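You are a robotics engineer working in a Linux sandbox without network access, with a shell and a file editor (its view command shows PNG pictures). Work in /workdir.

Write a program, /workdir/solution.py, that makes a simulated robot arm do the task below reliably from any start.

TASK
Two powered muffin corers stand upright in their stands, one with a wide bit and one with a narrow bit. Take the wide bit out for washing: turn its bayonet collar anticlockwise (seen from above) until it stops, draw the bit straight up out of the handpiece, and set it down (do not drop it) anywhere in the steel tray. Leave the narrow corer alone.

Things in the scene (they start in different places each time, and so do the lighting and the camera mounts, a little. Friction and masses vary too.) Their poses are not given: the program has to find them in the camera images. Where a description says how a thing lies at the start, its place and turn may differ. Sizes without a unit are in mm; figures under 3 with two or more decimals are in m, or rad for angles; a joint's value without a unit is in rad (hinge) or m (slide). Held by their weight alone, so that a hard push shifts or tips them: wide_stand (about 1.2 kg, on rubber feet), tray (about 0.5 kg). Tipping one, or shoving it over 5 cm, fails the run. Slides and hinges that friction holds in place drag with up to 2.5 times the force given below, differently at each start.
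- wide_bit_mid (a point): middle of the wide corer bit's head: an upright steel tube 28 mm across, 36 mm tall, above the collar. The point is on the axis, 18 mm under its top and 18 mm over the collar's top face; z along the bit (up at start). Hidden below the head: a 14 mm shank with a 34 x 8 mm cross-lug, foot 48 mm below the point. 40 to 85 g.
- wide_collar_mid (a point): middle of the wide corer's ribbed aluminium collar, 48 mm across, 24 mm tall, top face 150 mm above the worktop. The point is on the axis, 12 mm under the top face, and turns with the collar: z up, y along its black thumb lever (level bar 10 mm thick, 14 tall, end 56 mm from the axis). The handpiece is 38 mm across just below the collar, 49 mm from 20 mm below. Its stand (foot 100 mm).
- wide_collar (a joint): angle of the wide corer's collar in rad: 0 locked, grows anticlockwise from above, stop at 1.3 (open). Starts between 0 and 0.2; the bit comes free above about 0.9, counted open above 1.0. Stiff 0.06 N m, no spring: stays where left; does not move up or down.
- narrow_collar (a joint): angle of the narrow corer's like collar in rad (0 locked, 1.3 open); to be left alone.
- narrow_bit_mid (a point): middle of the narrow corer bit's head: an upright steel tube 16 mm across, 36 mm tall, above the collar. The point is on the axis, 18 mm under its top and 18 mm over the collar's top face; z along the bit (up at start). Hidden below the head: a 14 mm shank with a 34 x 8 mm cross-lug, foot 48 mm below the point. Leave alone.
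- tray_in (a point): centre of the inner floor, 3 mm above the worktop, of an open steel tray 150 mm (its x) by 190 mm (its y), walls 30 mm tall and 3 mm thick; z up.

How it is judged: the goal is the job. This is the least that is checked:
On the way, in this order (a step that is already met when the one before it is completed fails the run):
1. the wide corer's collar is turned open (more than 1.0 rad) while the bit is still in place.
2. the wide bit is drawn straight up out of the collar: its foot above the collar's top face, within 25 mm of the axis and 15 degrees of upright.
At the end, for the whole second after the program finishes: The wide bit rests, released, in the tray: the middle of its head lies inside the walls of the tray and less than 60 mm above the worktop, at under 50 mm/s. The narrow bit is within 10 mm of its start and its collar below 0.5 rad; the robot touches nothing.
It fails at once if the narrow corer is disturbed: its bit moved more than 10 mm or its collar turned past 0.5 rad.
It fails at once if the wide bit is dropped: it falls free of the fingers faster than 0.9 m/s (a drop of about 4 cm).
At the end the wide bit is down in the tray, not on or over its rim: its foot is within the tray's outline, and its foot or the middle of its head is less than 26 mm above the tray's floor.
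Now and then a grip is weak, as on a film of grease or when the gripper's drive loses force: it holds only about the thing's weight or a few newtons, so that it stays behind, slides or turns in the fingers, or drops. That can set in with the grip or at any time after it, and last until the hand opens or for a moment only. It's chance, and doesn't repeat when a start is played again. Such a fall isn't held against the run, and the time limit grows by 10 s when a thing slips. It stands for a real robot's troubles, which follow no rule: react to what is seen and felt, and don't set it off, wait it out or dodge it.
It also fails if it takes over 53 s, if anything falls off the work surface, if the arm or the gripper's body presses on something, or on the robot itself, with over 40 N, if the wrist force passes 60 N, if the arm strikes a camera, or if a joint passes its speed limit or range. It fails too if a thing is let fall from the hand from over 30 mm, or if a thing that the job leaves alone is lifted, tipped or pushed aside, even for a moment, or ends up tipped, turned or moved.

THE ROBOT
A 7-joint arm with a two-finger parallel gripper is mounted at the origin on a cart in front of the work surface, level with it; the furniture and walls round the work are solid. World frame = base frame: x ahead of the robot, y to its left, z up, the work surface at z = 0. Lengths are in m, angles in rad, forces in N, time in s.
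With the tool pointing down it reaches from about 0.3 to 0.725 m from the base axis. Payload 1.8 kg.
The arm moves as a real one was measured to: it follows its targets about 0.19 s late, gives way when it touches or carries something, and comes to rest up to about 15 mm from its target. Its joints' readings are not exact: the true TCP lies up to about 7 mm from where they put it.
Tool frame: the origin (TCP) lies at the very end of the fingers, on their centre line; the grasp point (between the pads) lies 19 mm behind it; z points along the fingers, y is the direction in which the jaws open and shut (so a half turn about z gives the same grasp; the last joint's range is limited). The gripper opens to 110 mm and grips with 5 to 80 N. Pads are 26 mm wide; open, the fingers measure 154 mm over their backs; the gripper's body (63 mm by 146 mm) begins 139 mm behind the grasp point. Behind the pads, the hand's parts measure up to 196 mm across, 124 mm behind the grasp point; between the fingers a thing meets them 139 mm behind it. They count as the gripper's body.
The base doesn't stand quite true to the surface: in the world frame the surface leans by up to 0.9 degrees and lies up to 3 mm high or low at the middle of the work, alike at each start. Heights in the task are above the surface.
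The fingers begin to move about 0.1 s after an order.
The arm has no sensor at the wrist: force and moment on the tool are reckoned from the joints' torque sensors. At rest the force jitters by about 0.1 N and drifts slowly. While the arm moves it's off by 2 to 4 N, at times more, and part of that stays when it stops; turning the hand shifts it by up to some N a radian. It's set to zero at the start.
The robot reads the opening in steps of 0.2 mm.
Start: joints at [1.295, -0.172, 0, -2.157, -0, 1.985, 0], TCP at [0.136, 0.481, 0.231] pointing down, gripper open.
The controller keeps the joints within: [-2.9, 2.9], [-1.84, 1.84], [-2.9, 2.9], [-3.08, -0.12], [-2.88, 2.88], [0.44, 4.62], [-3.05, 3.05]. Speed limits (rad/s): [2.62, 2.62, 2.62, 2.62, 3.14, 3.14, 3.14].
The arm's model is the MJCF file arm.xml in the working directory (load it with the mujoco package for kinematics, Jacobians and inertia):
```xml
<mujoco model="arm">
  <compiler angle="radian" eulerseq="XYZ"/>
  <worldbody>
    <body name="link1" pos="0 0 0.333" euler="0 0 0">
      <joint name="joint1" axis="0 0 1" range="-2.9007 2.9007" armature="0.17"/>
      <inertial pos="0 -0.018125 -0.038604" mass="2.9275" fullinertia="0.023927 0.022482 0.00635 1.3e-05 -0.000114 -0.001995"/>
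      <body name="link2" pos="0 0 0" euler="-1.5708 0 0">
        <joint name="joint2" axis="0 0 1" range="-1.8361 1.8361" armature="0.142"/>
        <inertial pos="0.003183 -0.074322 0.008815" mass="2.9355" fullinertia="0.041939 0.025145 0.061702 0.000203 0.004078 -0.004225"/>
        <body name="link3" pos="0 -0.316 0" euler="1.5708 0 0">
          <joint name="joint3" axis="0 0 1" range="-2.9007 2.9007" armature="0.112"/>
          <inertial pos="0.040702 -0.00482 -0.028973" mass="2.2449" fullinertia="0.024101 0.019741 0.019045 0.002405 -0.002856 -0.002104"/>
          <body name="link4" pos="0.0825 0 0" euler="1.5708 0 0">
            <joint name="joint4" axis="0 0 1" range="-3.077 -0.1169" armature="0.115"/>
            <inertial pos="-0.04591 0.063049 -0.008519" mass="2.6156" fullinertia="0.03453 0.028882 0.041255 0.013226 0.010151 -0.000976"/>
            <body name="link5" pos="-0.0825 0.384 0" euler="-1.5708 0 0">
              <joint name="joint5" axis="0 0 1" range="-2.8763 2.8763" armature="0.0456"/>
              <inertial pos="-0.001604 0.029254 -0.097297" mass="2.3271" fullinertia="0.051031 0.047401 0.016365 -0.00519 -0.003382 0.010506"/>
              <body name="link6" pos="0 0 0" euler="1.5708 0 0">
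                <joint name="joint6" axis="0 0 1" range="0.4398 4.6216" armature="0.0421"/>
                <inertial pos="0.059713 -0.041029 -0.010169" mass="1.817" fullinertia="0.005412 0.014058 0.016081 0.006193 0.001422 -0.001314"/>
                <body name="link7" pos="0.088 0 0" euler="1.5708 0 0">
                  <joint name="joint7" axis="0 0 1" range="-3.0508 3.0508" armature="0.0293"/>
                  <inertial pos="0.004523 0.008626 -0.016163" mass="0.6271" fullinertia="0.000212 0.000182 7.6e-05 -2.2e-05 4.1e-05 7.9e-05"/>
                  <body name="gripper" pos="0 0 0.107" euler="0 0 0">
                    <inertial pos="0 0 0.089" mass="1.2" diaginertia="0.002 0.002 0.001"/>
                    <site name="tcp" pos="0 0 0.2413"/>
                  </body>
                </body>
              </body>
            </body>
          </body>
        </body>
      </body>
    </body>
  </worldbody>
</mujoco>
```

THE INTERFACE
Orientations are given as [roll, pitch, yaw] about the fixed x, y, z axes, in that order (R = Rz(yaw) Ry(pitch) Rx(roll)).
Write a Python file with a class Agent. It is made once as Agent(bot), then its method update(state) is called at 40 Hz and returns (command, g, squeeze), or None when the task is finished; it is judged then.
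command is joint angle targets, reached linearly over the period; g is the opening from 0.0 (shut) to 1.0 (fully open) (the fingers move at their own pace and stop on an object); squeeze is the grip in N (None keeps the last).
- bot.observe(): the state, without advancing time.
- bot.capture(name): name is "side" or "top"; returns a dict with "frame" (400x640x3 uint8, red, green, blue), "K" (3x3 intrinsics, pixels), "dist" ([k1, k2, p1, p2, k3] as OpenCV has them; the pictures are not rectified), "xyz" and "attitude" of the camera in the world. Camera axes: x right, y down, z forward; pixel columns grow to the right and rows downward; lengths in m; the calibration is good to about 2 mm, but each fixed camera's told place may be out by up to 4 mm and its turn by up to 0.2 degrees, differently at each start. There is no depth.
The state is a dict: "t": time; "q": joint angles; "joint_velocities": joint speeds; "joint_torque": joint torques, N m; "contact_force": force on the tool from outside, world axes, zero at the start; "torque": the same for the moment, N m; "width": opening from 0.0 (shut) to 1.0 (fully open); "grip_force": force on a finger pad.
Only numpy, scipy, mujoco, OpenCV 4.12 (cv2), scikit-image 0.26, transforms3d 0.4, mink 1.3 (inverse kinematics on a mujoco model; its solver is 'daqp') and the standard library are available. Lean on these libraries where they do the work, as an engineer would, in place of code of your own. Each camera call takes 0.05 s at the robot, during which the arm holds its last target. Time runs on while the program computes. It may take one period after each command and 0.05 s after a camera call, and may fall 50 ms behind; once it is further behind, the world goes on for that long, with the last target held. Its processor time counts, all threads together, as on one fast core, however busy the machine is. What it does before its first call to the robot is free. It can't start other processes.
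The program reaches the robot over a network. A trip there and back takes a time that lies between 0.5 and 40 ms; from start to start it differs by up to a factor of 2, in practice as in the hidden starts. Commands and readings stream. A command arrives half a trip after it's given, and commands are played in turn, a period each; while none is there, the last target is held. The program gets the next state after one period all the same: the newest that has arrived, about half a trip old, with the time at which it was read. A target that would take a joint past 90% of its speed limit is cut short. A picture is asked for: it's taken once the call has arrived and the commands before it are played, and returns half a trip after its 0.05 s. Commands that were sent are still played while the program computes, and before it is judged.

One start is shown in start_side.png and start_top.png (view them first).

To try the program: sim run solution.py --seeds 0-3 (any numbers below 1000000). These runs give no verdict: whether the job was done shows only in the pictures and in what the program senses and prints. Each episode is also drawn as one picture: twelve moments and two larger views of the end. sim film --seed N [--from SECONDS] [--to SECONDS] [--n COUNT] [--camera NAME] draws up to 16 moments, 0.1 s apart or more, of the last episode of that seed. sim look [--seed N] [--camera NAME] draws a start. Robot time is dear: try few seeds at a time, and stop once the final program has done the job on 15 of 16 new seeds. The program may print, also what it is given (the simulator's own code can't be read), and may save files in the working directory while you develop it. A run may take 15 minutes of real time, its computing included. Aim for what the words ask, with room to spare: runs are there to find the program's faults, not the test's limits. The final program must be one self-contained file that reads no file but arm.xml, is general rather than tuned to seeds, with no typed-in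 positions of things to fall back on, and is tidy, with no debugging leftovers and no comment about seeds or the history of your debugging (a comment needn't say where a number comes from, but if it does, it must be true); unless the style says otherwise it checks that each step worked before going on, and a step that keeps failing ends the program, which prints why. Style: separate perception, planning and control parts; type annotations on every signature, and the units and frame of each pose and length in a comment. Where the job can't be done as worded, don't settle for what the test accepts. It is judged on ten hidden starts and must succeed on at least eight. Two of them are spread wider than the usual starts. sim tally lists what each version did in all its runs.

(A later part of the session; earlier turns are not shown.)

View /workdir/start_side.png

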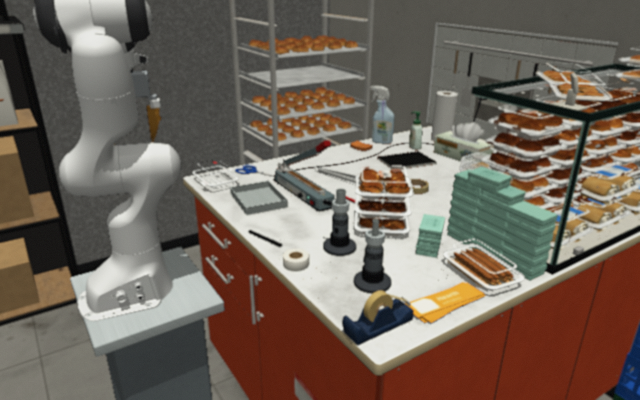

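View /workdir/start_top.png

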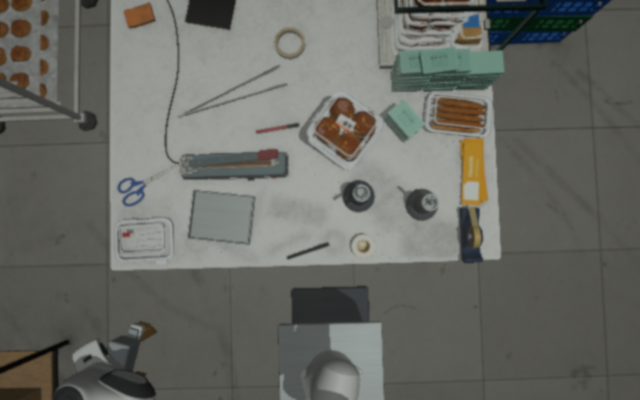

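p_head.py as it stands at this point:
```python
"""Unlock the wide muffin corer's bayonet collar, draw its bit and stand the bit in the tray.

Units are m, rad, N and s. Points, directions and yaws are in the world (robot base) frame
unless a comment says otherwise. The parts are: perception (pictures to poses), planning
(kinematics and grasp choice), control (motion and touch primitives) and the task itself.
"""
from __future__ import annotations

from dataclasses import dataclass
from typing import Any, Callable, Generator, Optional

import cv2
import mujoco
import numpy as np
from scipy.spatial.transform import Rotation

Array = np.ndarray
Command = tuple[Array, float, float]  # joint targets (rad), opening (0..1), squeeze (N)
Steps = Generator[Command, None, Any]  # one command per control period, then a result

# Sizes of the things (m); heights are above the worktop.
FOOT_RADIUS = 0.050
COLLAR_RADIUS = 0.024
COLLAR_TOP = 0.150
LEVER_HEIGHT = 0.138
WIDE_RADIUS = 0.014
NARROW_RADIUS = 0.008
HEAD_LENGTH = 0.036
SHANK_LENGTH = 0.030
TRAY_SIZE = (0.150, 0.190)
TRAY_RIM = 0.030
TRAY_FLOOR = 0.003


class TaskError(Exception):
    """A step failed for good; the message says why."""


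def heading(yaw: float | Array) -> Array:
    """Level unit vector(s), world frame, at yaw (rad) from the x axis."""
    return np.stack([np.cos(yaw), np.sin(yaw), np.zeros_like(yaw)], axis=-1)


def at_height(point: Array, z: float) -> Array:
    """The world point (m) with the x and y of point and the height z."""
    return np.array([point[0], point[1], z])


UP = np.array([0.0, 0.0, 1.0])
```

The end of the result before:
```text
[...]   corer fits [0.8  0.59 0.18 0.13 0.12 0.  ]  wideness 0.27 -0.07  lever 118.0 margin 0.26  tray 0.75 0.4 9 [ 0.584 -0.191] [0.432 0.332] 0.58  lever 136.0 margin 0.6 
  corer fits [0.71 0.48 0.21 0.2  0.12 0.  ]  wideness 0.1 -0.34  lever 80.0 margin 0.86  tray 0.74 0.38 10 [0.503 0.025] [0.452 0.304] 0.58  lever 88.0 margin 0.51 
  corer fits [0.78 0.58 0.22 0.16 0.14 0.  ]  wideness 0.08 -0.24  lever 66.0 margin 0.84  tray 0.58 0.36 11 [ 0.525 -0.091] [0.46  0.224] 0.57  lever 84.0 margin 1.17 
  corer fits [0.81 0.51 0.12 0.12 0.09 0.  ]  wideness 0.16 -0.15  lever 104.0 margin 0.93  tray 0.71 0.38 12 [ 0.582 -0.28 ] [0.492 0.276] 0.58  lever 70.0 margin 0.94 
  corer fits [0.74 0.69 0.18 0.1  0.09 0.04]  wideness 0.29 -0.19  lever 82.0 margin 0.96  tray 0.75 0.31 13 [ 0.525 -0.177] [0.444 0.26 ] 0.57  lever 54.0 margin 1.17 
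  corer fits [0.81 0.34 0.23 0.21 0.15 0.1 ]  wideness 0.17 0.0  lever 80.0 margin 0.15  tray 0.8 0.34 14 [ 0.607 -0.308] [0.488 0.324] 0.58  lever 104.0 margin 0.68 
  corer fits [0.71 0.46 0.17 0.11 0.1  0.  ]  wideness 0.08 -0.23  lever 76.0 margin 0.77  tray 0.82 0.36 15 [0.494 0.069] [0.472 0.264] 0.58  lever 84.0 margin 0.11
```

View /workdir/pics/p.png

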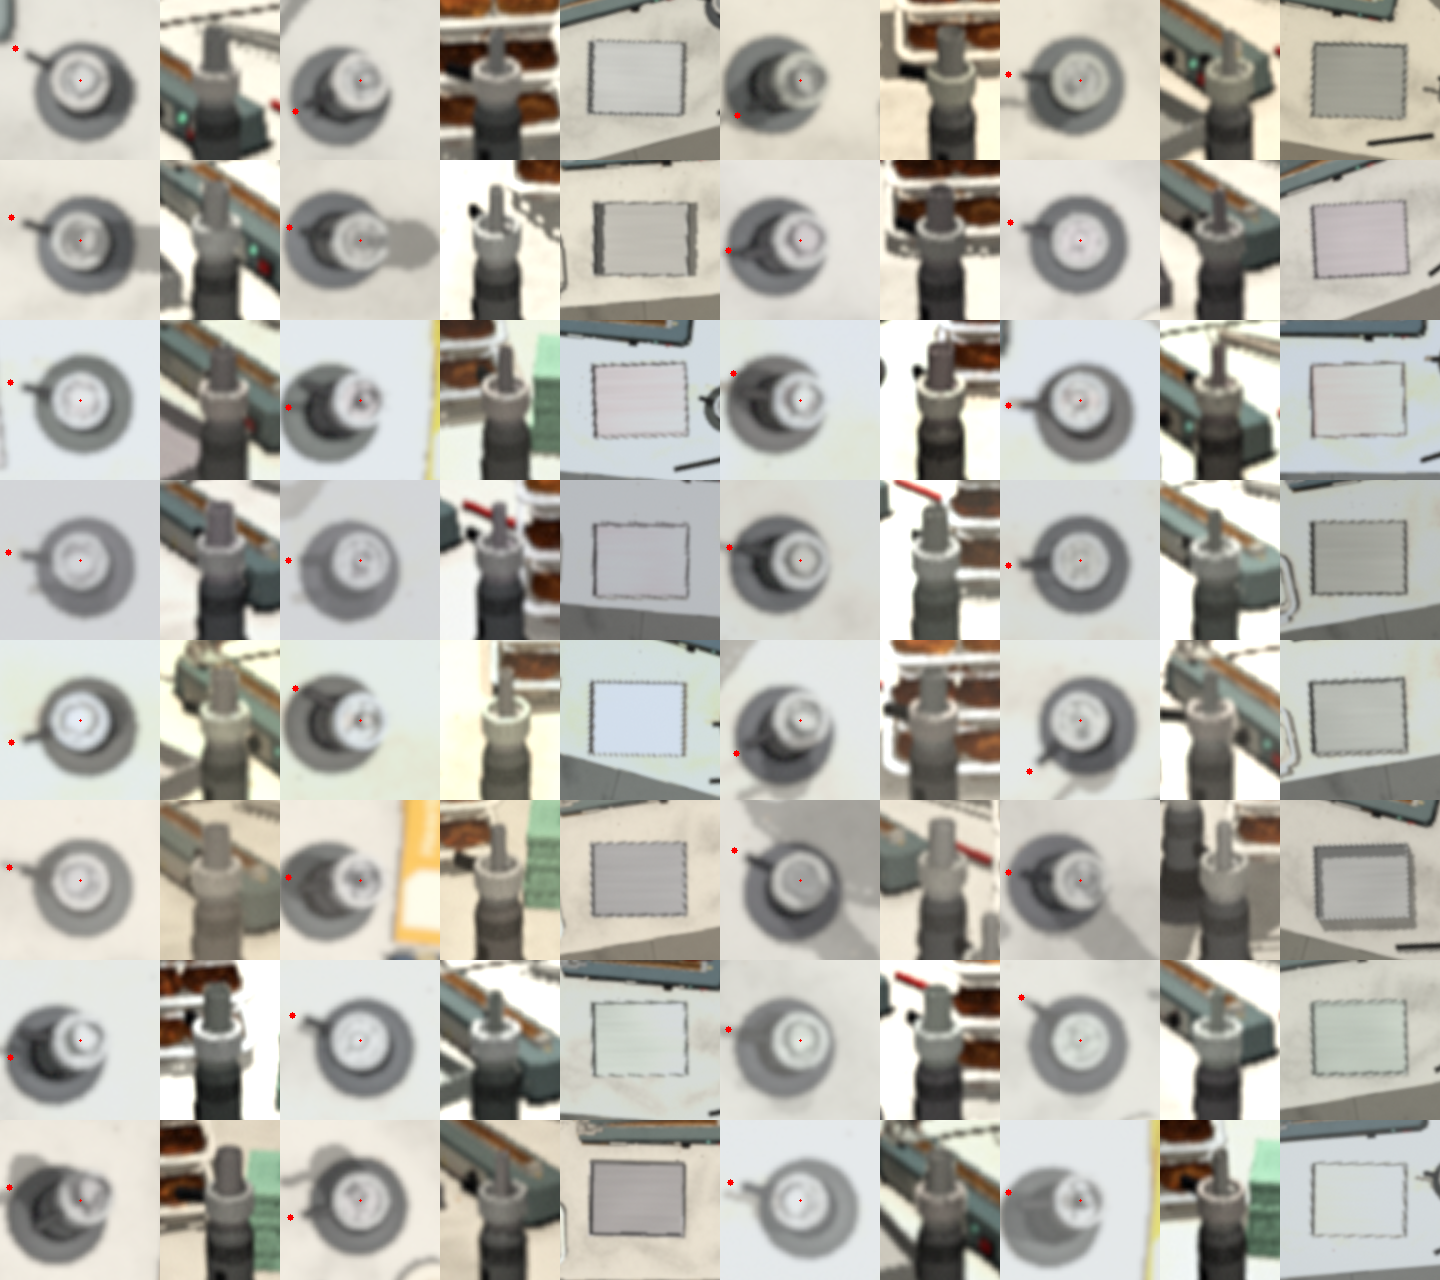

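```bash
cd /workdir; sed -i 's/^import mujoco$/import mink\nimport mujoco/' p_head.py; cat > p_kin.py <<'E'

# ---------------------------------------------------------------------------------------------
# Planning
# ---------------------------------------------------------------------------------------------


class Kinematics:
    """Poses of the downward-pointing tool: a TCP (m, world) and the jaws' yaw (rad, world)."""

    def __init__(self) -> None:
        self.model = mujoco.MjModel.from_xml_path("arm.xml")
        self.data = mujoco.MjData(self.model)
        self.configuration = mink.Configuration(self.model)
        self.tool = mink.FrameTask("tcp", "site", position_cost=1.0, orientation_cost=0.5)
        self.elbow = mink.PostureTask(self.model, cost=0.1 * np.eye(7)[2])  # keeps joint 3 at zero
        self.elbow.set_target(np.zeros(7))

    def pose(self, q: Array) -> tuple[Array, float]:
        """TCP (m, world) and jaw yaw (rad, world; not wrapped) at joint angles q (rad)."""
        self.data.qpos[:] = q
        mujoco.mj_kinematics(self.model, self.data)
        jaws = self.data.site("tcp").xmat.reshape(3, 3)[:, 1]
        rough = q[0] + q[2] - q[6] - np.pi / 2
        return self.data.site("tcp").xpos.copy(), nearest(np.arctan2(jaws[1], jaws[0]), rough, 2 * np.pi)

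    def joints(self, tcp: Array, yaw: float, guess: Array) -> Array:
        """Joint angles (rad) near guess for a TCP (m, world) and jaw yaw (rad, world)."""
        turn = mink.SO3.from_rpy_radians(np.pi, 0.0, yaw + np.pi / 2)
        self.tool.set_target(mink.SE3.from_rotation_and_translation(turn, tcp))
        self.configuration.update(guess)
        for _ in range(2):
            step = mink.solve_ik(self.configuration, [self.tool, self.elbow], 1.0, "daqp", 1e-6)
            self.configuration.integrate_inplace(step, 1.0)
        return self.configuration.q


def nearest(angle: float, to: float, period: float) -> float:
    """The angle (rad), give or take whole periods, that is nearest to another."""
    return float(to + (angle - to + period / 2) % period - period / 2)

E
cat > e1.py <<'E'
import pickle,time
class Agent:
    def __init__(s,bot):
        cv2.setNumThreads(1); s.bot=bot; s.k=Kinematics(); s.gen=s.run(); s.log=[]; s.g=1.; s.sq=10.; s.tag=''; s.b=np.zeros(7)
    def update(s,st):
        s.st=st
        c=next(s.gen,None)
        if c is None: pickle.dump(s.log,open('data/e1.pkl','wb'))
        else: s.log.append(dict(st,cmd=c[0],g=c[1],des=s.p.copy(),qd=s.q.copy(),p=s.k.pose(st['q'])[0],yaw=s.k.pose(st['q'])[1],tag=s.tag))
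        return c
    def tick(s):
        s.q=s.k.joints(s.p,s.y,s.q); yield s.q+s.b,s.g,s.sq
    def move(s,p,y,T):
        p0,y0=s.p.copy(),s.y; n=int(T*40)
        for i in range(1,n+1):
            u=i/n; u=u**3*(10-15*u+6*u*u); s.p=p0+(p-p0)*u; s.y=y0+(y-y0)*u; yield from s.tick()
    def wait(s,T,ki=0):
        for i in range(int(T*40)):
            s.b+=ki*.025*(s.q-s.st['q']); yield from s.tick()
    def run(s):
        s.q=s.st['q'].copy(); s.p,s.y=s.k.pose(s.q)
        sc=survey(View([s.bot.capture('top')]),View([s.bot.capture('side')]))
        y=nearest(sc.lever+np.pi/2,-np.pi/2-.6,np.pi); print(sc,y,s.y)
        s.g=.07/.11
        yield from s.move(at_height(s.p,.3),s.y,.7)
        yield from s.move(at_height(sc.wide,.24),y,2.5)
        yield from s.wait(1); yield from s.wait(2,2.)
        yield from s.move(at_height(sc.wide,.167),y,1.2)
        yield from s.wait(1); yield from s.wait(2,2.); yield from s.wait(.5)
        for yy in (y,y+np.pi/2):
            yield from s.move(s.p,yy,1.2); yield from s.wait(.7)
            f0=s.st['contact_force'].copy()
            while s.g>.02/.11 and np.linalg.norm(s.st['contact_force']-f0)<2.5:
                s.g-=.0004/.11; yield from s.tick()
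            yield from s.wait(.3); s.g=.07/.11; yield from s.wait(.7)
        for d in ([.003,0,0],[0,.003,0],[-.003,-.003,0]):
            yield from s.move(s.p+d,s.y,.3); yield from s.wait(.7); yield from s.wait(1.5,2.)
E
cat p_head.py p_perc.py p_kin.py e1.py > exp.py; sim run exp.py --seeds 0; python -c "import matplotlib; print(1)"
python - <<'E'
import pickle,numpy as np
np.set_printoptions(suppress=True,linewidth=200,precision=2)
L=pickle.load(open('data/e1.pkl','rb'))
for l in L[100::8]: print('%.2f'%l['t'],(l['p']-l['des'])*1e3,l['contact_force'],'tz %.3f'%l['torque'][2],'w %.1f %.1f gf %.1f'%(l['g']*110,l['width']*110,l['grip_force']),((l['cmd']-l['q'])*1e3).round(1))
E
```

```text
seed 0: ran (32.06 s, 0.67 s of it while the program computed)
  peaks (forces smoothed over 0.04 s; joint_speed as a share of its limit): {'wrist_N': 3.38, 'joint_speed': 0.65}
  printed:
    DBG corer fits [0.79 0.58 0.17 0.16 0.03 0.  ]
    DBG wideness 0.12 -0.21
    DBG lever 64.0 margin 0.9
    DBG tray 0.72 0.34
    Scene(wide=array([0.561, 0.047, 0.   ]), narrow=array([ 0.604, -0.207,  0.   ]), lever=1.117010721276371, tray=array([0.464, 0.256, 0.   ]), tray_yaw=-0.2617993877991494) -3.5953782591083194 -0.2762947320962965
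seed 0 drawn, picture: /workdir/pics/film_17_0.png
1 run
3.27 [-63.16  44.08   6.85] [  0.89 -12.21   0.17] tz -0.558 w 70.0 70.0 gf 0.0 [-133.8  153.3   15.9  141.8   -0.    13.5  331.6]
3.48 [-51.37  29.4    4.36] [ -1.39 -12.83  -0.03] tz -0.589 w 70.0 70.0 gf 0.0 [-86.9 138.7  15.9 143.2  -0.   -2.  256.6]
3.67 [-34.43  13.91   0.66] [ -2.84 -12.86  -0.63] tz -0.582 w 70.0 70.0 gf 0.0 [-48.   92.7  16.  105.7  -0.   -6.4 161.8]
3.88 [-17.81   1.49  -3.14] [ -3.68 -13.49  -0.75] tz -0.597 w 70.0 70.0 gf 0.0 [-21.3  44.   16.   59.3  -0.   -7.6  76.3]
4.08 [-8.84 -2.66 -4.73] [ -4.47 -11.66  -0.53] tz -0.561 w 70.0 70.0 gf 0.0 [-12.5  18.1  15.9  32.6  -0.   -7.6  32.4]
4.28 [-6.98 -2.08 -4.13] [ -3.87 -11.67  -0.56] tz -0.537 w 70.0 70.0 gf 0.0 [-12.5  14.5  15.1  27.2  -0.   -7.6  21.3]
4.47 [-6.67 -1.94 -3.76] [ -4.24 -11.82  -1.06] tz -0.550 w 70.0 70.0 gf 0.0 [-12.5  14.5  14.9  26.4  -0.   -7.6  19.4]
4.67 [-6.66 -1.93 -3.75] [ -4.32 -11.85  -1.12] tz -0.556 w 70.0 70.0 gf 0.0 [-12.5  14.5  14.9  26.4  -0.   -7.6  19.1]
4.88 [-6.66 -1.94 -3.74] [ -4.32 -11.94  -1.04] tz -0.557 w 70.0 70.0 gf 0.0 [-12.5  14.5  14.9  26.4  -0.   -7.6  19. ]
5.08 [-6.67 -1.94 -3.76] [ -4.32 -11.98  -1.07] tz -0.557 w 70.0 70.0 gf 0.0 [-15.6  18.1  18.7  33.   -0.   -9.5  23.7]
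5.28 [-5.74 -1.34 -2.82] [ -4.67 -12.5   -0.79] tz -0.594 w 70.0 70.0 gf 0.0 [-20.5  23.5  23.5  40.7  -0.  -12.5  26.2]
5.47 [-3.11 -0.12 -1.12] [ -4.47 -12.44  -0.7 ] tz -0.598 w 70.0 70.0 gf 0.0 [-21.9  25.2  23.3  41.3  -0.  -15.6  23.5]
5.67 [-0.59  0.21 -0.46] [ -4.34 -12.76  -0.92] tz -0.614 w 70.0 70.0 gf 0.0 [-20.4  23.4  21.4  38.9  -0.  -18.6  21. ]
5.88 [ 1.08  0.07 -0.53] [ -4.09 -12.46  -1.06] tz -0.581 w 70.0 70.0 gf 0.0 [-18.5  20.2  19.9  36.3  -0.  -21.6  19.7]
6.08 [ 1.93  0.04 -0.6 ] [ -4.14 -12.41  -1.11] tz -0.590 w 70.0 70.0 gf 0.0 [-17.3  17.9  19.   34.7  -0.  -24.7  19. ]
6.28 [ 1.7   0.08 -0.45] [ -3.94 -12.4   -1.38] tz -0.574 w 70.0 70.0 gf 0.0 [-16.9  16.9  18.5  33.8  -0.  -25.4  18.6]
6.47 [ 1.11  0.11 -0.25] [ -3.88 -12.2   -1.04] tz -0.560 w 70.0 70.0 gf 0.0 [-16.8  16.4  18.3  32.8  -0.  -24.3  18.4]
6.67 [ 0.69  0.08 -0.19] [ -3.97 -12.13  -0.99] tz -0.568 w 70.0 70.0 gf 0.0 [-16.7  15.8  18.2  32.   -0.  -23.3  18.2]
6.88 [ 0.45  0.06 -0.21] [ -4.1  -11.96  -1.21] tz -0.554 w 70.0 70.0 gf 0.0 [-16.7  15.2  18.1  31.5  -0.1 -22.7  18.1]
7.08 [0.35 0.04 0.46] [ -4.14 -11.98  -1.12] tz -0.559 w 70.0 70.0 gf 0.0 [-16.6  15.3  18.1  29.9  -0.  -20.7  18.1]
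7.28 [0.31 0.04 8.91] [ -4.05 -11.95  -1.03] tz -0.562 w 70.0 70.0 gf 0.0 [-16.6  19.5  18.1  13.1  -0.    0.4  18.1]
7.47 [-0.32 -0.02 23.89] [ -3.32 -12.86  -0.81] tz -0.559 w 70.0 70.0 gf 0.0 [-16.6  24.1  18.1 -21.7  -0.   46.5  18.1]
7.67 [-0.88 -0.14 31.82] [ -3.6  -11.62  -0.15] tz -0.499 w 70.0 70.0 gf 0.0 [-16.5  22.7  18.1 -47.3  -0.   82.8  18.1]
7.88 [-0.08 -0.11 24.66] [ -3.32 -12.36   0.11] tz -0.505 w 70.0 70.0 gf 0.0 [-16.4  15.2  18.1 -39.7  -0.1  71.8  18.1]
8.07 [-0.33 -0.14 10.79] [ -3.35 -11.9   -0.86] tz -0.485 w 70.0 70.0 gf 0.0 [-16.4   2.1  18.1 -20.8  -0.   43.5  18.1]
8.28 [-0.6  -0.16  3.39] [ -4.31 -12.57  -0.12] tz -0.529 w 70.0 70.0 gf 0.0 [-16.4  -4.9  18.1 -10.4  -0.   27.3  18.1]
8.47 [-0.23 -0.12  3.29] [ -4.43 -12.7    0.52] tz -0.531 w 70.0 70.0 gf 0.0 [-16.4  -5.   18.1  -9.9  -0.   25.5  18.1]
8.68 [-0.17 -0.12  3.3 ] [ -4.48 -12.69   0.39] tz -0.536 w 70.0 70.0 gf 0.0 [-16.4  -5.   18.1  -9.9  -0.   25.4  18.1]
8.88 [-0.16 -0.12  3.3 ] [ -4.46 -12.69   0.36] tz -0.548 w 70.0 70.0 gf 0.0 [-16.4  -5.   18.1  -9.9  -0.   25.3  18.1]
9.07 [-0.17 -0.14  3.3 ] [ -4.48 -12.68   0.42] tz -0.544 w 70.0 70.0 gf 0.0 [-16.4  -5.   18.1  -9.9  -0.   25.3  18.1]
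9.28 [-0.15 -0.13  3.3 ] [ -4.54 -12.65   0.49] tz -0.541 w 70.0 70.0 gf 0.0 [-16.3 -10.3  18.1 -20.5  -0.   37.2  18. ]
9.47 [1.69 0.03 2.89] [ -4.17 -13.02  -0.18] tz -0.559 w 70.0 70.0 gf 0.0 [-16.2 -18.9  18.  -34.8  -0.   46.4  17.9]
9.68 [3.11 0.14 0.09] [ -4.67 -13.79  -0.  ] tz -0.608 w 70.0 70.0 gf 0.0 [-16.  -27.4  17.9 -39.7  -0.   42.1  17.8]
9.88 [ 3.43  0.18 -2.7 ] [ -4.12 -13.74   0.02] tz -0.604 w 70.0 70.0 gf 0.0 [-15.9 -35.6  17.9 -41.1  -0.   35.3  17.6]
10.07 [ 2.73  0.14 -3.03] [ -4.39 -13.7    0.26] tz -0.622 w 70.0 70.0 gf 0.0 [-15.7 -38.3  17.7 -40.1  -0.1  31.1  17.5]
10.28 [ 1.39  0.08 -1.36] [ -3.81 -14.01   0.11] tz -0.611 w 70.0 70.0 gf 0.0 [-15.6 -34.2  17.6 -36.6  -0.1  29.9  17.4]
10.47 [0.18 0.01 0.06] [ -3.75 -13.07   0.05] tz -0.593 w 70.0 70.0 gf 0.0 [-15.4 -28.7  17.4 -32.4  -0.1  29.5  17.3]
10.68 [-0.47 -0.04  0.37] [ -3.84 -13.13   0.09] tz -0.590 w 70.0 70.0 gf 0.0 [-15.2 -25.3  17.2 -29.1  -0.1  28.7  17.2]
10.88 [-0.61 -0.06  0.19] [ -3.93 -12.98   0.34] tz -0.593 w 70.0 70.0 gf 0.0 [-15.1 -24.1  17.1 -27.3  -0.1  27.9  17. ]
11.07 [-0.61 -0.06  0.16] [ -3.95 -12.96   0.22] tz -0.601 w 70.0 70.0 gf 0.0 [-14.9 -23.1  16.9 -26.1  -0.1  27.5  16.9]
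11.28 [-0.62 -0.06  0.15] [ -4.   -13.     0.18] tz -0.606 w 70.0 70.0 gf 0.0 [-14.9 -22.8  16.9 -25.7  -0.1  27.3  16.9]
11.47 [-0.61 -0.07  0.16] [ -3.94 -13.     0.17] tz -0.589 w 70.0 70.0 gf 0.0 [-14.9 -22.8  16.9 -25.7  -0.1  27.3  16.9]
11.68 [-0.62 -0.05  0.16] [ -3.98 -13.06   0.22] tz -0.589 w 70.0 70.0 gf 0.0 [-14.9 -22.8  16.9 -25.7  -0.1  27.4  16.9]
11.88 [-0.61 -0.06  0.16] [ -3.93 -13.     0.19] tz -0.596 w 70.0 70.0 gf 0.0 [-14.9 -22.8  16.9 -25.7  -0.1  27.3  16.9]
12.07 [-0.62 -0.07  0.16] [ -3.9  -12.94   0.16] tz -0.594 w 70.0 70.0 gf 0.0 [-14.9 -22.8  16.9 -25.7  -0.1  27.3  16.9]
12.28 [-0.63 -0.07  0.15] [ -3.89 -13.01   0.16] tz -0.587 w 70.0 70.0 gf 0.0 [-14.9 -22.8  16.9 -25.7  -0.1  27.4  16.9]
12.47 [-0.62 -0.06  0.16] [ -3.92 -12.93   0.24] tz -0.589 w 70.0 70.0 gf 0.0 [-14.9 -22.8  16.9 -25.7  -0.1  27.3  16.9]
12.68 [-0.62 -0.05  0.16] [ -3.87 -12.94   0.19] tz -0.590 w 70.0 70.0 gf 0.0 [-14.9 -22.8  16.9 -25.7  -0.1  27.3  16.9]
12.88 [-0.62 -0.05  0.16] [ -3.87 -12.88   0.24] tz -0.586 w 70.0 70.0 gf 0.0 [-14.9 -22.8  16.9 -25.7  -0.1  27.4  16.9]
13.07 [-0.62 -0.06  0.16] [ -3.81 -12.95   0.18] tz -0.588 w 70.0 70.0 gf 0.0 [-14.9 -22.8  16.9 -25.7  -0.1  27.3  16.9]
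13.28 [-0.62 -0.06  0.17] [ -3.84 -12.98   0.2 ] tz -0.585 w 70.0 70.0 gf 0.0 [-14.9 -22.8  16.9 -25.7  -0.1  27.3  16.9]
13.47 [-0.62 -0.07  0.15] [ -3.95 -13.02   0.22] tz -0.588 w 70.0 70.0 gf 0.0 [-14.9 -22.8  16.9 -25.7  -0.1  27.4  16.9]
13.68 [-0.62 -0.05  0.15] [ -3.94 -12.96   0.23] tz -0.580 w 68.0 70.0 gf 0.0 [-14.9 -22.8  16.9 -25.7  -0.1  27.3  16.9]
13.88 [-0.62 -0.06  0.16] [ -3.91 -12.95   0.24] tz -0.591 w 64.8 67.5 gf 0.0 [-14.9 -22.8  16.9 -25.7  -0.1  27.3  16.9]
14.07 [-0.63 -0.05  0.14] [ -3.92 -12.96   0.22] tz -0.594 w 61.6 64.3 gf 0.0 [-14.9 -22.8  16.9 -25.6  -0.1  27.3  16.9]
14.28 [-0.6  -0.06  0.18] [ -3.94 -12.95   0.29] tz -0.582 w 58.4 61.1 gf 0.0 [-14.9 -22.8  16.9 -25.7  -0.1  27.3  16.9]
14.47 [-0.61 -0.05  0.16] [ -3.93 -12.99   0.26] tz -0.596 w 55.2 57.9 gf 0.0 [-14.9 -22.8  16.9 -25.7  -0.1  27.3  16.9]
14.68 [-0.62 -0.07  0.15] [ -3.93 -12.98   0.22] tz -0.594 w 52.0 54.7 gf 0.0 [-14.9 -22.8  16.9 -25.7  -0.1  27.3  16.9]
14.88 [-0.62 -0.06  0.16] [ -3.95 -12.98   0.26] tz -0.589 w 48.8 51.4 gf 0.0 [-14.9 -22.8  16.9 -25.7  -0.1  27.4  16.9]
15.07 [-0.62 -0.06  0.16] [ -3.97 -13.     0.22] tz -0.593 w 45.6 48.2 gf 0.0 [-14.9 -22.8  16.9 -25.7  -0.1  27.4  16.9]
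15.28 [-0.61 -0.06  0.16] [ -3.95 -13.02   0.25] tz -0.594 w 42.4 45.0 gf 0.0 [-14.9 -22.8  16.9 -25.7  -0.1  27.3  16.9]
15.47 [-0.62 -0.07  0.16] [ -4.   -13.03   0.19] tz -0.590 w 39.2 41.8 gf 0.0 [-14.9 -22.8  16.9 -25.7  -0.1  27.3  16.9]
15.68 [-0.62 -0.06  0.17] [ -3.92 -13.04   0.26] tz -0.596 w 36.0 38.8 gf 0.0 [-14.9 -22.8  16.9 -25.7  -0.1  27.4  16.9]
15.88 [-0.62 -0.06  0.16] [ -3.97 -13.03   0.29] tz -0.595 w 32.8 35.6 gf 0.0 [-14.9 -22.8  16.9 -25.7  -0.1  27.3  16.9]
16.07 [-0.62 -0.05  0.15] [ -3.99 -12.98   0.28] tz -0.594 w 29.6 32.3 gf 0.0 [-14.9 -22.8  16.9 -25.7  -0.1  27.3  16.9]
16.27 [-0.61 -0.04  0.17] [ -3.99 -12.97   0.28] tz -0.588 w 26.4 29.1 gf 0.0 [-14.9 -22.8  16.8 -25.7  -0.1  27.3  16.9]
16.48 [-0.66  0.09  0.15] [ -4.47 -12.84   0.62] tz -0.586 w 23.2 25.9 gf 6.6 [-14.9 -22.7  16.6 -25.6  -0.1  27.3  16.9]
16.68 [-0.66  0.09  0.14] [ -4.33 -12.96   0.57] tz -0.582 w 20.0 25.7 gf 10.0 [-14.9 -22.7  16.6 -25.6  -0.1  27.3  16.9]
16.88 [-0.66  0.11  0.15] [ -4.32 -12.91   0.48] tz -0.581 w 20.0 25.7 gf 10.0 [-14.9 -22.7  16.6 -25.6  -0.1  27.3  16.9]
17.07 [-0.66  0.09  0.14] [ -4.34 -12.9    0.55] tz -0.591 w 70.0 25.7 gf 10.0 [-14.9 -22.7  16.6 -25.6  -0.1  27.3  16.9]
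17.27 [-0.63  0.1   0.14] [ -3.87 -12.9   -0.09] tz -0.579 w 70.0 65.4 gf 0.0 [-14.9 -22.7  16.6 -25.6  -0.1  27.2  16.9]
17.48 [-0.62  0.09  0.16] [ -3.95 -12.96  -0.05] tz -0.587 w 70.0 70.0 gf 0.0 [-14.9 -22.7  16.6 -25.6  -0.1  27.2  16.9]
17.68 [-0.63  0.1   0.15] [ -3.97 -13.11  -0.2 ] tz -0.607 w 70.0 70.0 gf 0.0 [-14.9 -22.7  16.6 -25.6  -0.1  27.2  16.9]
17.88 [-0.62  0.11  0.16] [ -4.01 -13.02  -0.21] tz -0.598 w 70.0 70.0 gf 0.0 [-14.9 -22.7  16.6 -25.6  -0.1  27.2 -38.9]
18.07 [-0.71  1.16  0.16] [ -3.17 -12.27   0.12] tz -0.558 w 70.0 70.0 gf 0.0 [ -14.9  -22.7   14.7  -25.6   -0.1   27.2 -276.3]
18.27 [-0.69  1.93  0.17] [ -1.8  -13.52  -1.07] tz -0.630 w 70.0 70.0 gf 0.0 [ -14.9  -22.7   13.4  -25.6   -0.1   27.  -494. ]
18.48 [-0.37  1.96  0.26] [  1.25 -12.6    0.15] tz -0.607 w 70.0 70.0 gf 0.0 [ -14.9  -22.7   13.4  -25.6   -0.1   26.  -553.3]
18.68 [0.11 2.   0.37] [  2.69 -10.64  -0.79] tz -0.545 w 70.0 70.0 gf 0.0 [ -14.9  -22.7   13.4  -25.6   -0.1   24.6 -419. ]
18.88 [0.61 1.75 0.5 ] [  4.82 -10.72  -0.76] tz -0.567 w 70.0 70.0 gf 0.0 [ -14.4  -22.7   13.4  -25.6   -0.1   23.3 -144.4]
19.07 [0.88 1.69 0.57] [  5.49 -10.29  -0.8 ] tz -0.550 w 70.0 70.0 gf 0.0 [-14.2 -22.7  13.4 -25.6  -0.1  22.5 -38.1]
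19.27 [0.96 1.7  0.6 ] [ 5.36 -9.06 -0.77] tz -0.516 w 70.0 70.0 gf 0.0 [-14.2 -22.7  13.4 -25.6  -0.1  22.3 -19. ]
19.48 [0.97 1.69 0.6 ] [ 5.11 -9.18 -0.99] tz -0.503 w 70.0 70.0 gf 0.0 [-14.2 -22.7  13.4 -25.6  -0.1  22.3 -15.7]
19.68 [0.95 1.71 0.58] [ 5.22 -9.05 -0.8 ] tz -0.503 w 68.4 70.0 gf 0.0 [-14.2 -22.7  13.4 -25.6  -0.1  22.3 -15.1]
19.88 [0.96 1.7  0.6 ] [ 5.2  -9.04 -0.8 ] tz -0.511 w 65.2 67.9 gf 0.0 [-14.2 -22.7  13.4 -25.6  -0.1  22.3 -15. ]
20.07 [0.97 1.7  0.59] [ 5.27 -8.99 -0.76] tz -0.498 w 62.0 64.7 gf 0.0 [-14.2 -22.7  13.4 -25.6  -0.1  22.3 -15. ]
20.27 [0.97 1.71 0.6 ] [ 5.24 -9.04 -0.8 ] tz -0.501 w 58.8 61.5 gf 0.0 [-14.2 -22.7  13.4 -25.6  -0.1  22.3 -15. ]
20.48 [0.97 1.7  0.6 ] [ 5.33 -9.01 -0.78] tz -0.504 w 55.6 58.3 gf 0.0 [-14.2 -22.7  13.4 -25.6  -0.1  22.3 -15. ]
20.68 [0.97 1.71 0.6 ] [ 5.32 -9.01 -0.82] tz -0.512 w 52.4 55.0 gf 0.0 [-14.2 -22.7  13.4 -25.6  -0.1  22.3 -15. ]
20.88 [0.97 1.7  0.59] [ 5.32 -9.03 -0.77] tz -0.507 w 49.2 51.8 gf 0.0 [-14.2 -22.7  13.4 -25.6  -0.1  22.3 -15. ]
21.07 [0.96 1.7  0.59] [ 5.34 -8.97 -0.86] tz -0.500 w 46.0 48.6 gf 0.0 [-14.2 -22.7  13.4 -25.6  -0.1  22.3 -15. ]
21.27 [0.96 1.71 0.59] [ 5.31 -8.95 -0.77] tz -0.504 w 42.8 45.6 gf 0.0 [-14.2 -22.7  13.4 -25.6  -0.1  22.3 -15. ]
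21.48 [1.   1.3  0.67] [ 4.31 -9.67 -0.1 ] tz -0.497 w 39.6 42.4 gf 0.7 [-13.5 -22.6  13.4 -25.5  -0.1  22.3 -14.7]
21.68 [0.92 0.54 1.  ] [ 4.47 -9.71 -0.63] tz -0.494 w 36.4 39.2 gf 0.7 [-12.2 -21.4  13.4 -24.8  -0.1  22.3 -14. ]
21.88 [0.98 0.31 1.42] [ 4.47 -9.82  0.16] tz -0.503 w 33.2 35.9 gf 0.9 [-11.8 -20.4  13.4 -24.5  -0.1  22.3 -13.7]
22.07 [1.17 0.08 2.03] [ 4.21 -9.76  0.43] tz -0.483 w 30.0 32.7 gf 1.0 [-11.3 -19.3  13.4 -24.5  -0.1  22.3 -13.4]
22.27 [ 1.04 -0.73  2.22] [  3.45 -10.3    0.6 ] tz -0.462 w 27.6 29.5 gf 1.4 [ -9.9 -18.4  13.4 -23.8  -0.1  22.3 -12.5]
22.48 [ 0.66 -1.5   2.26] [  3.89 -10.     0.82] tz -0.460 w 27.6 27.8 gf 3.7 [ -8.6 -17.2  13.4 -22.5  -0.1  22.3 -11.7]
22.68 [ 0.61 -1.51  2.23] [ 4.45 -9.03 -0.11] tz -0.467 w 70.0 29.3 gf 0.6 [ -8.6 -17.2  13.4 -22.3  -0.1  22.3 -11.7]
22.88 [0.39 0.24 2.15] [ 5.19 -7.2  -0.73] tz -0.441 w 70.0 68.7 gf 0.0 [ -8.6 -17.2  10.3 -22.1  -0.1  22.2 -11.7]
23.07 [0.35 0.69 2.14] [ 5.33 -8.04 -0.5 ] tz -0.472 w 70.0 70.0 gf 0.0 [ -8.6 -17.2   9.5 -22.1  -0.1  22.2 -11.7]
23.27 [0.24 0.68 2.14] [ 5.21 -7.84 -0.59] tz -0.463 w 70.0 70.0 gf 0.0 [ -8.6 -16.8   9.5 -21.7  -0.1  22.1 -11.7]
23.48 [-2.54  0.69  2.14] [ 5.22 -7.95 -0.52] tz -0.467 w 70.0 70.0 gf 0.0 [ -9.   -8.8   9.5 -11.4  -0.1  19.8 -12.1]
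23.68 [-2.5   0.7   2.18] [ 5.08 -8.28 -0.51] tz -0.479 w 70.0 70.0 gf 0.0 [ -9.   -8.5   9.5 -11.   -0.1  19.3 -12.1]
23.88 [-2.45  0.71  2.2 ] [ 5.11 -8.23 -0.43] tz -0.479 w 70.0 70.0 gf 0.0 [ -9.1  -8.5   9.5 -11.   -0.1  19.2 -12.1]
24.07 [-2.46  0.69  2.19] [ 5.17 -8.24 -0.73] tz -0.476 w 70.0 70.0 gf 0.0 [ -9.   -8.5   9.5 -11.   -0.1  19.2 -12.1]
24.27 [-2.46  0.71  2.18] [ 5.17 -8.29 -0.67] tz -0.470 w 70.0 70.0 gf 0.0 [ -8.4  -6.8   8.8  -9.2  -0.1  18.3 -15. ]
24.48 [-2.45  0.71  2.18] [ 4.91 -8.29 -0.7 ] tz -0.472 w 70.0 70.0 gf 0.0 [ -5.9  -0.2   5.7  -2.3  -0.1  14.6 -24.8]
24.68 [-2.44  0.7   2.2 ] [ 4.63 -7.74 -0.41] tz -0.426 w 70.0 70.0 gf 0.0 [ -3.5   6.5   2.6   4.7  -0.1  11.  -25.2]
24.88 [-2.46  0.7   2.18] [ 4.22 -7.68 -0.47] tz -0.432 w 70.0 70.0 gf 0.0 [ -1.   13.2  -0.5  11.7  -0.1   7.4 -22.1]
25.07 [-2.65  0.69  1.51] [ 4.34 -7.91 -0.66] tz -0.419 w 70.0 70.0 gf 0.0 [  1.5  18.5  -3.6  18.7  -0.1   3.8 -19.2]
25.27 [-3.12  0.65 -0.11] [ 4.35 -8.11 -0.77] tz -0.431 w 70.0 70.0 gf 0.0 [  4.   21.2  -6.6  25.7  -0.1   0.1 -17.4]
25.48 [-3.15  0.5  -1.27] [ 4.51 -7.99 -0.69] tz -0.433 w 70.0 70.0 gf 0.0 [  6.5  22.9  -9.4  31.7  -0.1  -3.5 -16.5]
25.68 [-1.44 -0.04 -1.05] [ 4.62 -8.27 -0.2 ] tz -0.454 w 70.0 70.0 gf 0.0 [  9.   22.6 -10.9  32.7  -0.1  -7.1 -15.5]
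25.88 [ 0.44 -2.01 -0.65] [ 4.09 -8.27  0.4 ] tz -0.429 w 70.0 70.0 gf 0.0 [ 12.2  20.1 -10.5  29.2  -0.1  -8.1 -12.2]
26.07 [ 1.28 -3.13 -0.64] [ 4.52 -8.47  0.78] tz -0.438 w 70.0 70.0 gf 0.0 [ 14.2  18.5 -10.4  27.2  -0.1  -8.2  -9.5]
26.27 [ 1.38 -1.64 -0.73] [ 4.21 -8.85  0.02] tz -0.460 w 70.0 70.0 gf 0.0 [ 11.6  17.7 -10.4  26.4  -0.1  -8.2  -9.6]
26.48 [ 1.4  -1.41 -0.74] [ 4.07 -9.12 -0.08] tz -0.452 w 70.0 70.0 gf 0.0 [ 11.2  17.6 -10.4  26.3  -0.1  -8.2  -9.5]
26.68 [ 1.41 -1.42 -0.71] [ 4.05 -9.2  -0.14] tz -0.458 w 70.0 70.0 gf 0.0 [ 11.2  17.6 -10.3  26.3  -0.1  -8.2  -9.6]
26.88 [ 1.42 -1.41 -0.72] [ 4.05 -9.31 -0.08] tz -0.467 w 70.0 70.0 gf 0.0 [ 13.6  17.9 -11.9  27.6  -0.1 -11.   -7.6]
27.07 [ 1.53 -1.18 -0.61] [ 4.23 -9.2  -0.25] tz -0.466 w 70.0 70.0 gf 0.0 [ 16.3  18.1 -13.9  29.   -0.1 -14.7  -5.1]
27.27 [ 1.71 -0.47 -0.49] [ 4.59 -8.94 -0.42] tz -0.471 w 70.0 70.0 gf 0.0 [ 16.9  18.1 -15.   29.9  -0.1 -18.4  -2.5]
27.48 [ 1.87 -0.11 -0.42] [ 4.61 -8.89 -0.34] tz -0.467 w 70.0 70.0 gf 0.0 [ 16.   18.  -14.5  30.6  -0.1 -22.1   0. ]
27.68 [ 1.98 -0.09 -0.41] [ 4.6  -8.84 -0.39] tz -0.469 w 70.0 70.0 gf 0.0 [ 15.3  17.8 -13.6  31.4  -0.1 -25.9   2.6]
27.88 [ 1.97 -0.17 -0.42] [ 4.51 -8.88 -0.37] tz -0.474 w 70.0 70.0 gf 0.0 [ 14.9  17.6 -12.9  32.3  -0.1 -29.3   5.2]
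28.07 [ 1.35 -0.22 -0.33] [ 4.32 -8.9  -0.28] tz -0.453 w 70.0 70.0 gf 0.0 [ 14.8  17.5 -12.5  32.4  -0.1 -29.5   7.7]
28.27 [ 0.85 -0.16 -0.17] [ 4.24 -8.86 -0.42] tz -0.447 w 70.0 70.0 gf 0.0 [ 14.6  17.1 -12.4  31.4  -0.1 -27.9   9.5]
28.48 [ 3.3   2.49 -0.12] [ 4.63 -8.78 -0.43] tz -0.468 w 70.0 70.0 gf 0.0 [ 10.1   8.4 -12.2  19.8  -0.1 -23.8   5. ]
28.68 [ 3.1   1.17 -0.23] [ 5.22 -8.37 -0.45] tz -0.455 w 70.0 70.0 gf 0.0 [  9.9   8.1  -9.8  19.4  -0.1 -22.5   4.8]
28.88 [ 3.06  0.61 -0.25] [ 5.06 -7.88 -0.49] tz -0.442 w 70.0 70.0 gf 0.0 [  9.9   8.1  -8.8  19.4  -0.1 -22.3   4.8]
29.07 [ 3.07  0.59 -0.24] [ 5.13 -7.93 -0.49] tz -0.448 w 70.0 70.0 gf 0.0 [  9.9   8.1  -8.8  19.4  -0.1 -22.3   4.8]
29.27 [ 3.07  0.6  -0.24] [ 5.09 -8.01 -0.52] tz -0.438 w 70.0 70.0 gf 0.0 [  9.5   7.1  -8.4  18.2  -0.1 -22.    5. ]
29.48 [ 3.02  0.6  -0.26] [ 5.18 -8.02 -0.56] tz -0.450 w 70.0 70.0 gf 0.0 [  7.6   3.3  -6.8  13.5  -0.1 -20.9   5.6]
29.68 [ 2.86  0.58 -0.31] [ 5.03 -7.99 -0.67] tz -0.453 w 70.0 70.0 gf 0.0 [  5.8  -0.5  -5.2   8.9  -0.1 -19.3   6.2]
29.88 [ 2.75  0.57 -0.33] [ 5.03 -7.73 -0.63] tz -0.436 w 70.0 70.0 gf 0.0 [  4.   -4.3  -3.7   4.2  -0.1 -17.7   6.9]
30.07 [ 2.68  0.56 -0.35] [ 5.11 -7.89 -0.59] tz -0.440 w 70.0 70.0 gf 0.0 [  2.1  -8.2  -2.1  -0.5  -0.1 -16.1   7.5]
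30.27 [ 2.64  0.58 -0.36] [ 5.1  -7.84 -0.51] tz -0.445 w 70.0 70.0 gf 0.0 [  0.3 -12.   -0.6  -5.1  -0.1 -14.6   8.1]
30.48 [ 2.63  0.56 -0.36] [ 5.13 -7.86 -0.61] tz -0.449 w 70.0 70.0 gf 0.0 [ -1.5 -15.8   1.   -9.8  -0.1 -13.1   8.7]
30.68 [ 2.62  0.55 -0.37] [ 5.18 -7.87 -0.57] tz -0.444 w 70.0 70.0 gf 0.0 [ -3.4 -19.7   2.6 -14.4  -0.1 -11.6   9.3]
Traceback (most recent call last):
  File "<string>", line 1, in <module>
    import matplotlib; print(1)
    ^^^^^^^^^^^^^^^^^
ModuleNotFoundError: No module named 'matplotlib'
```

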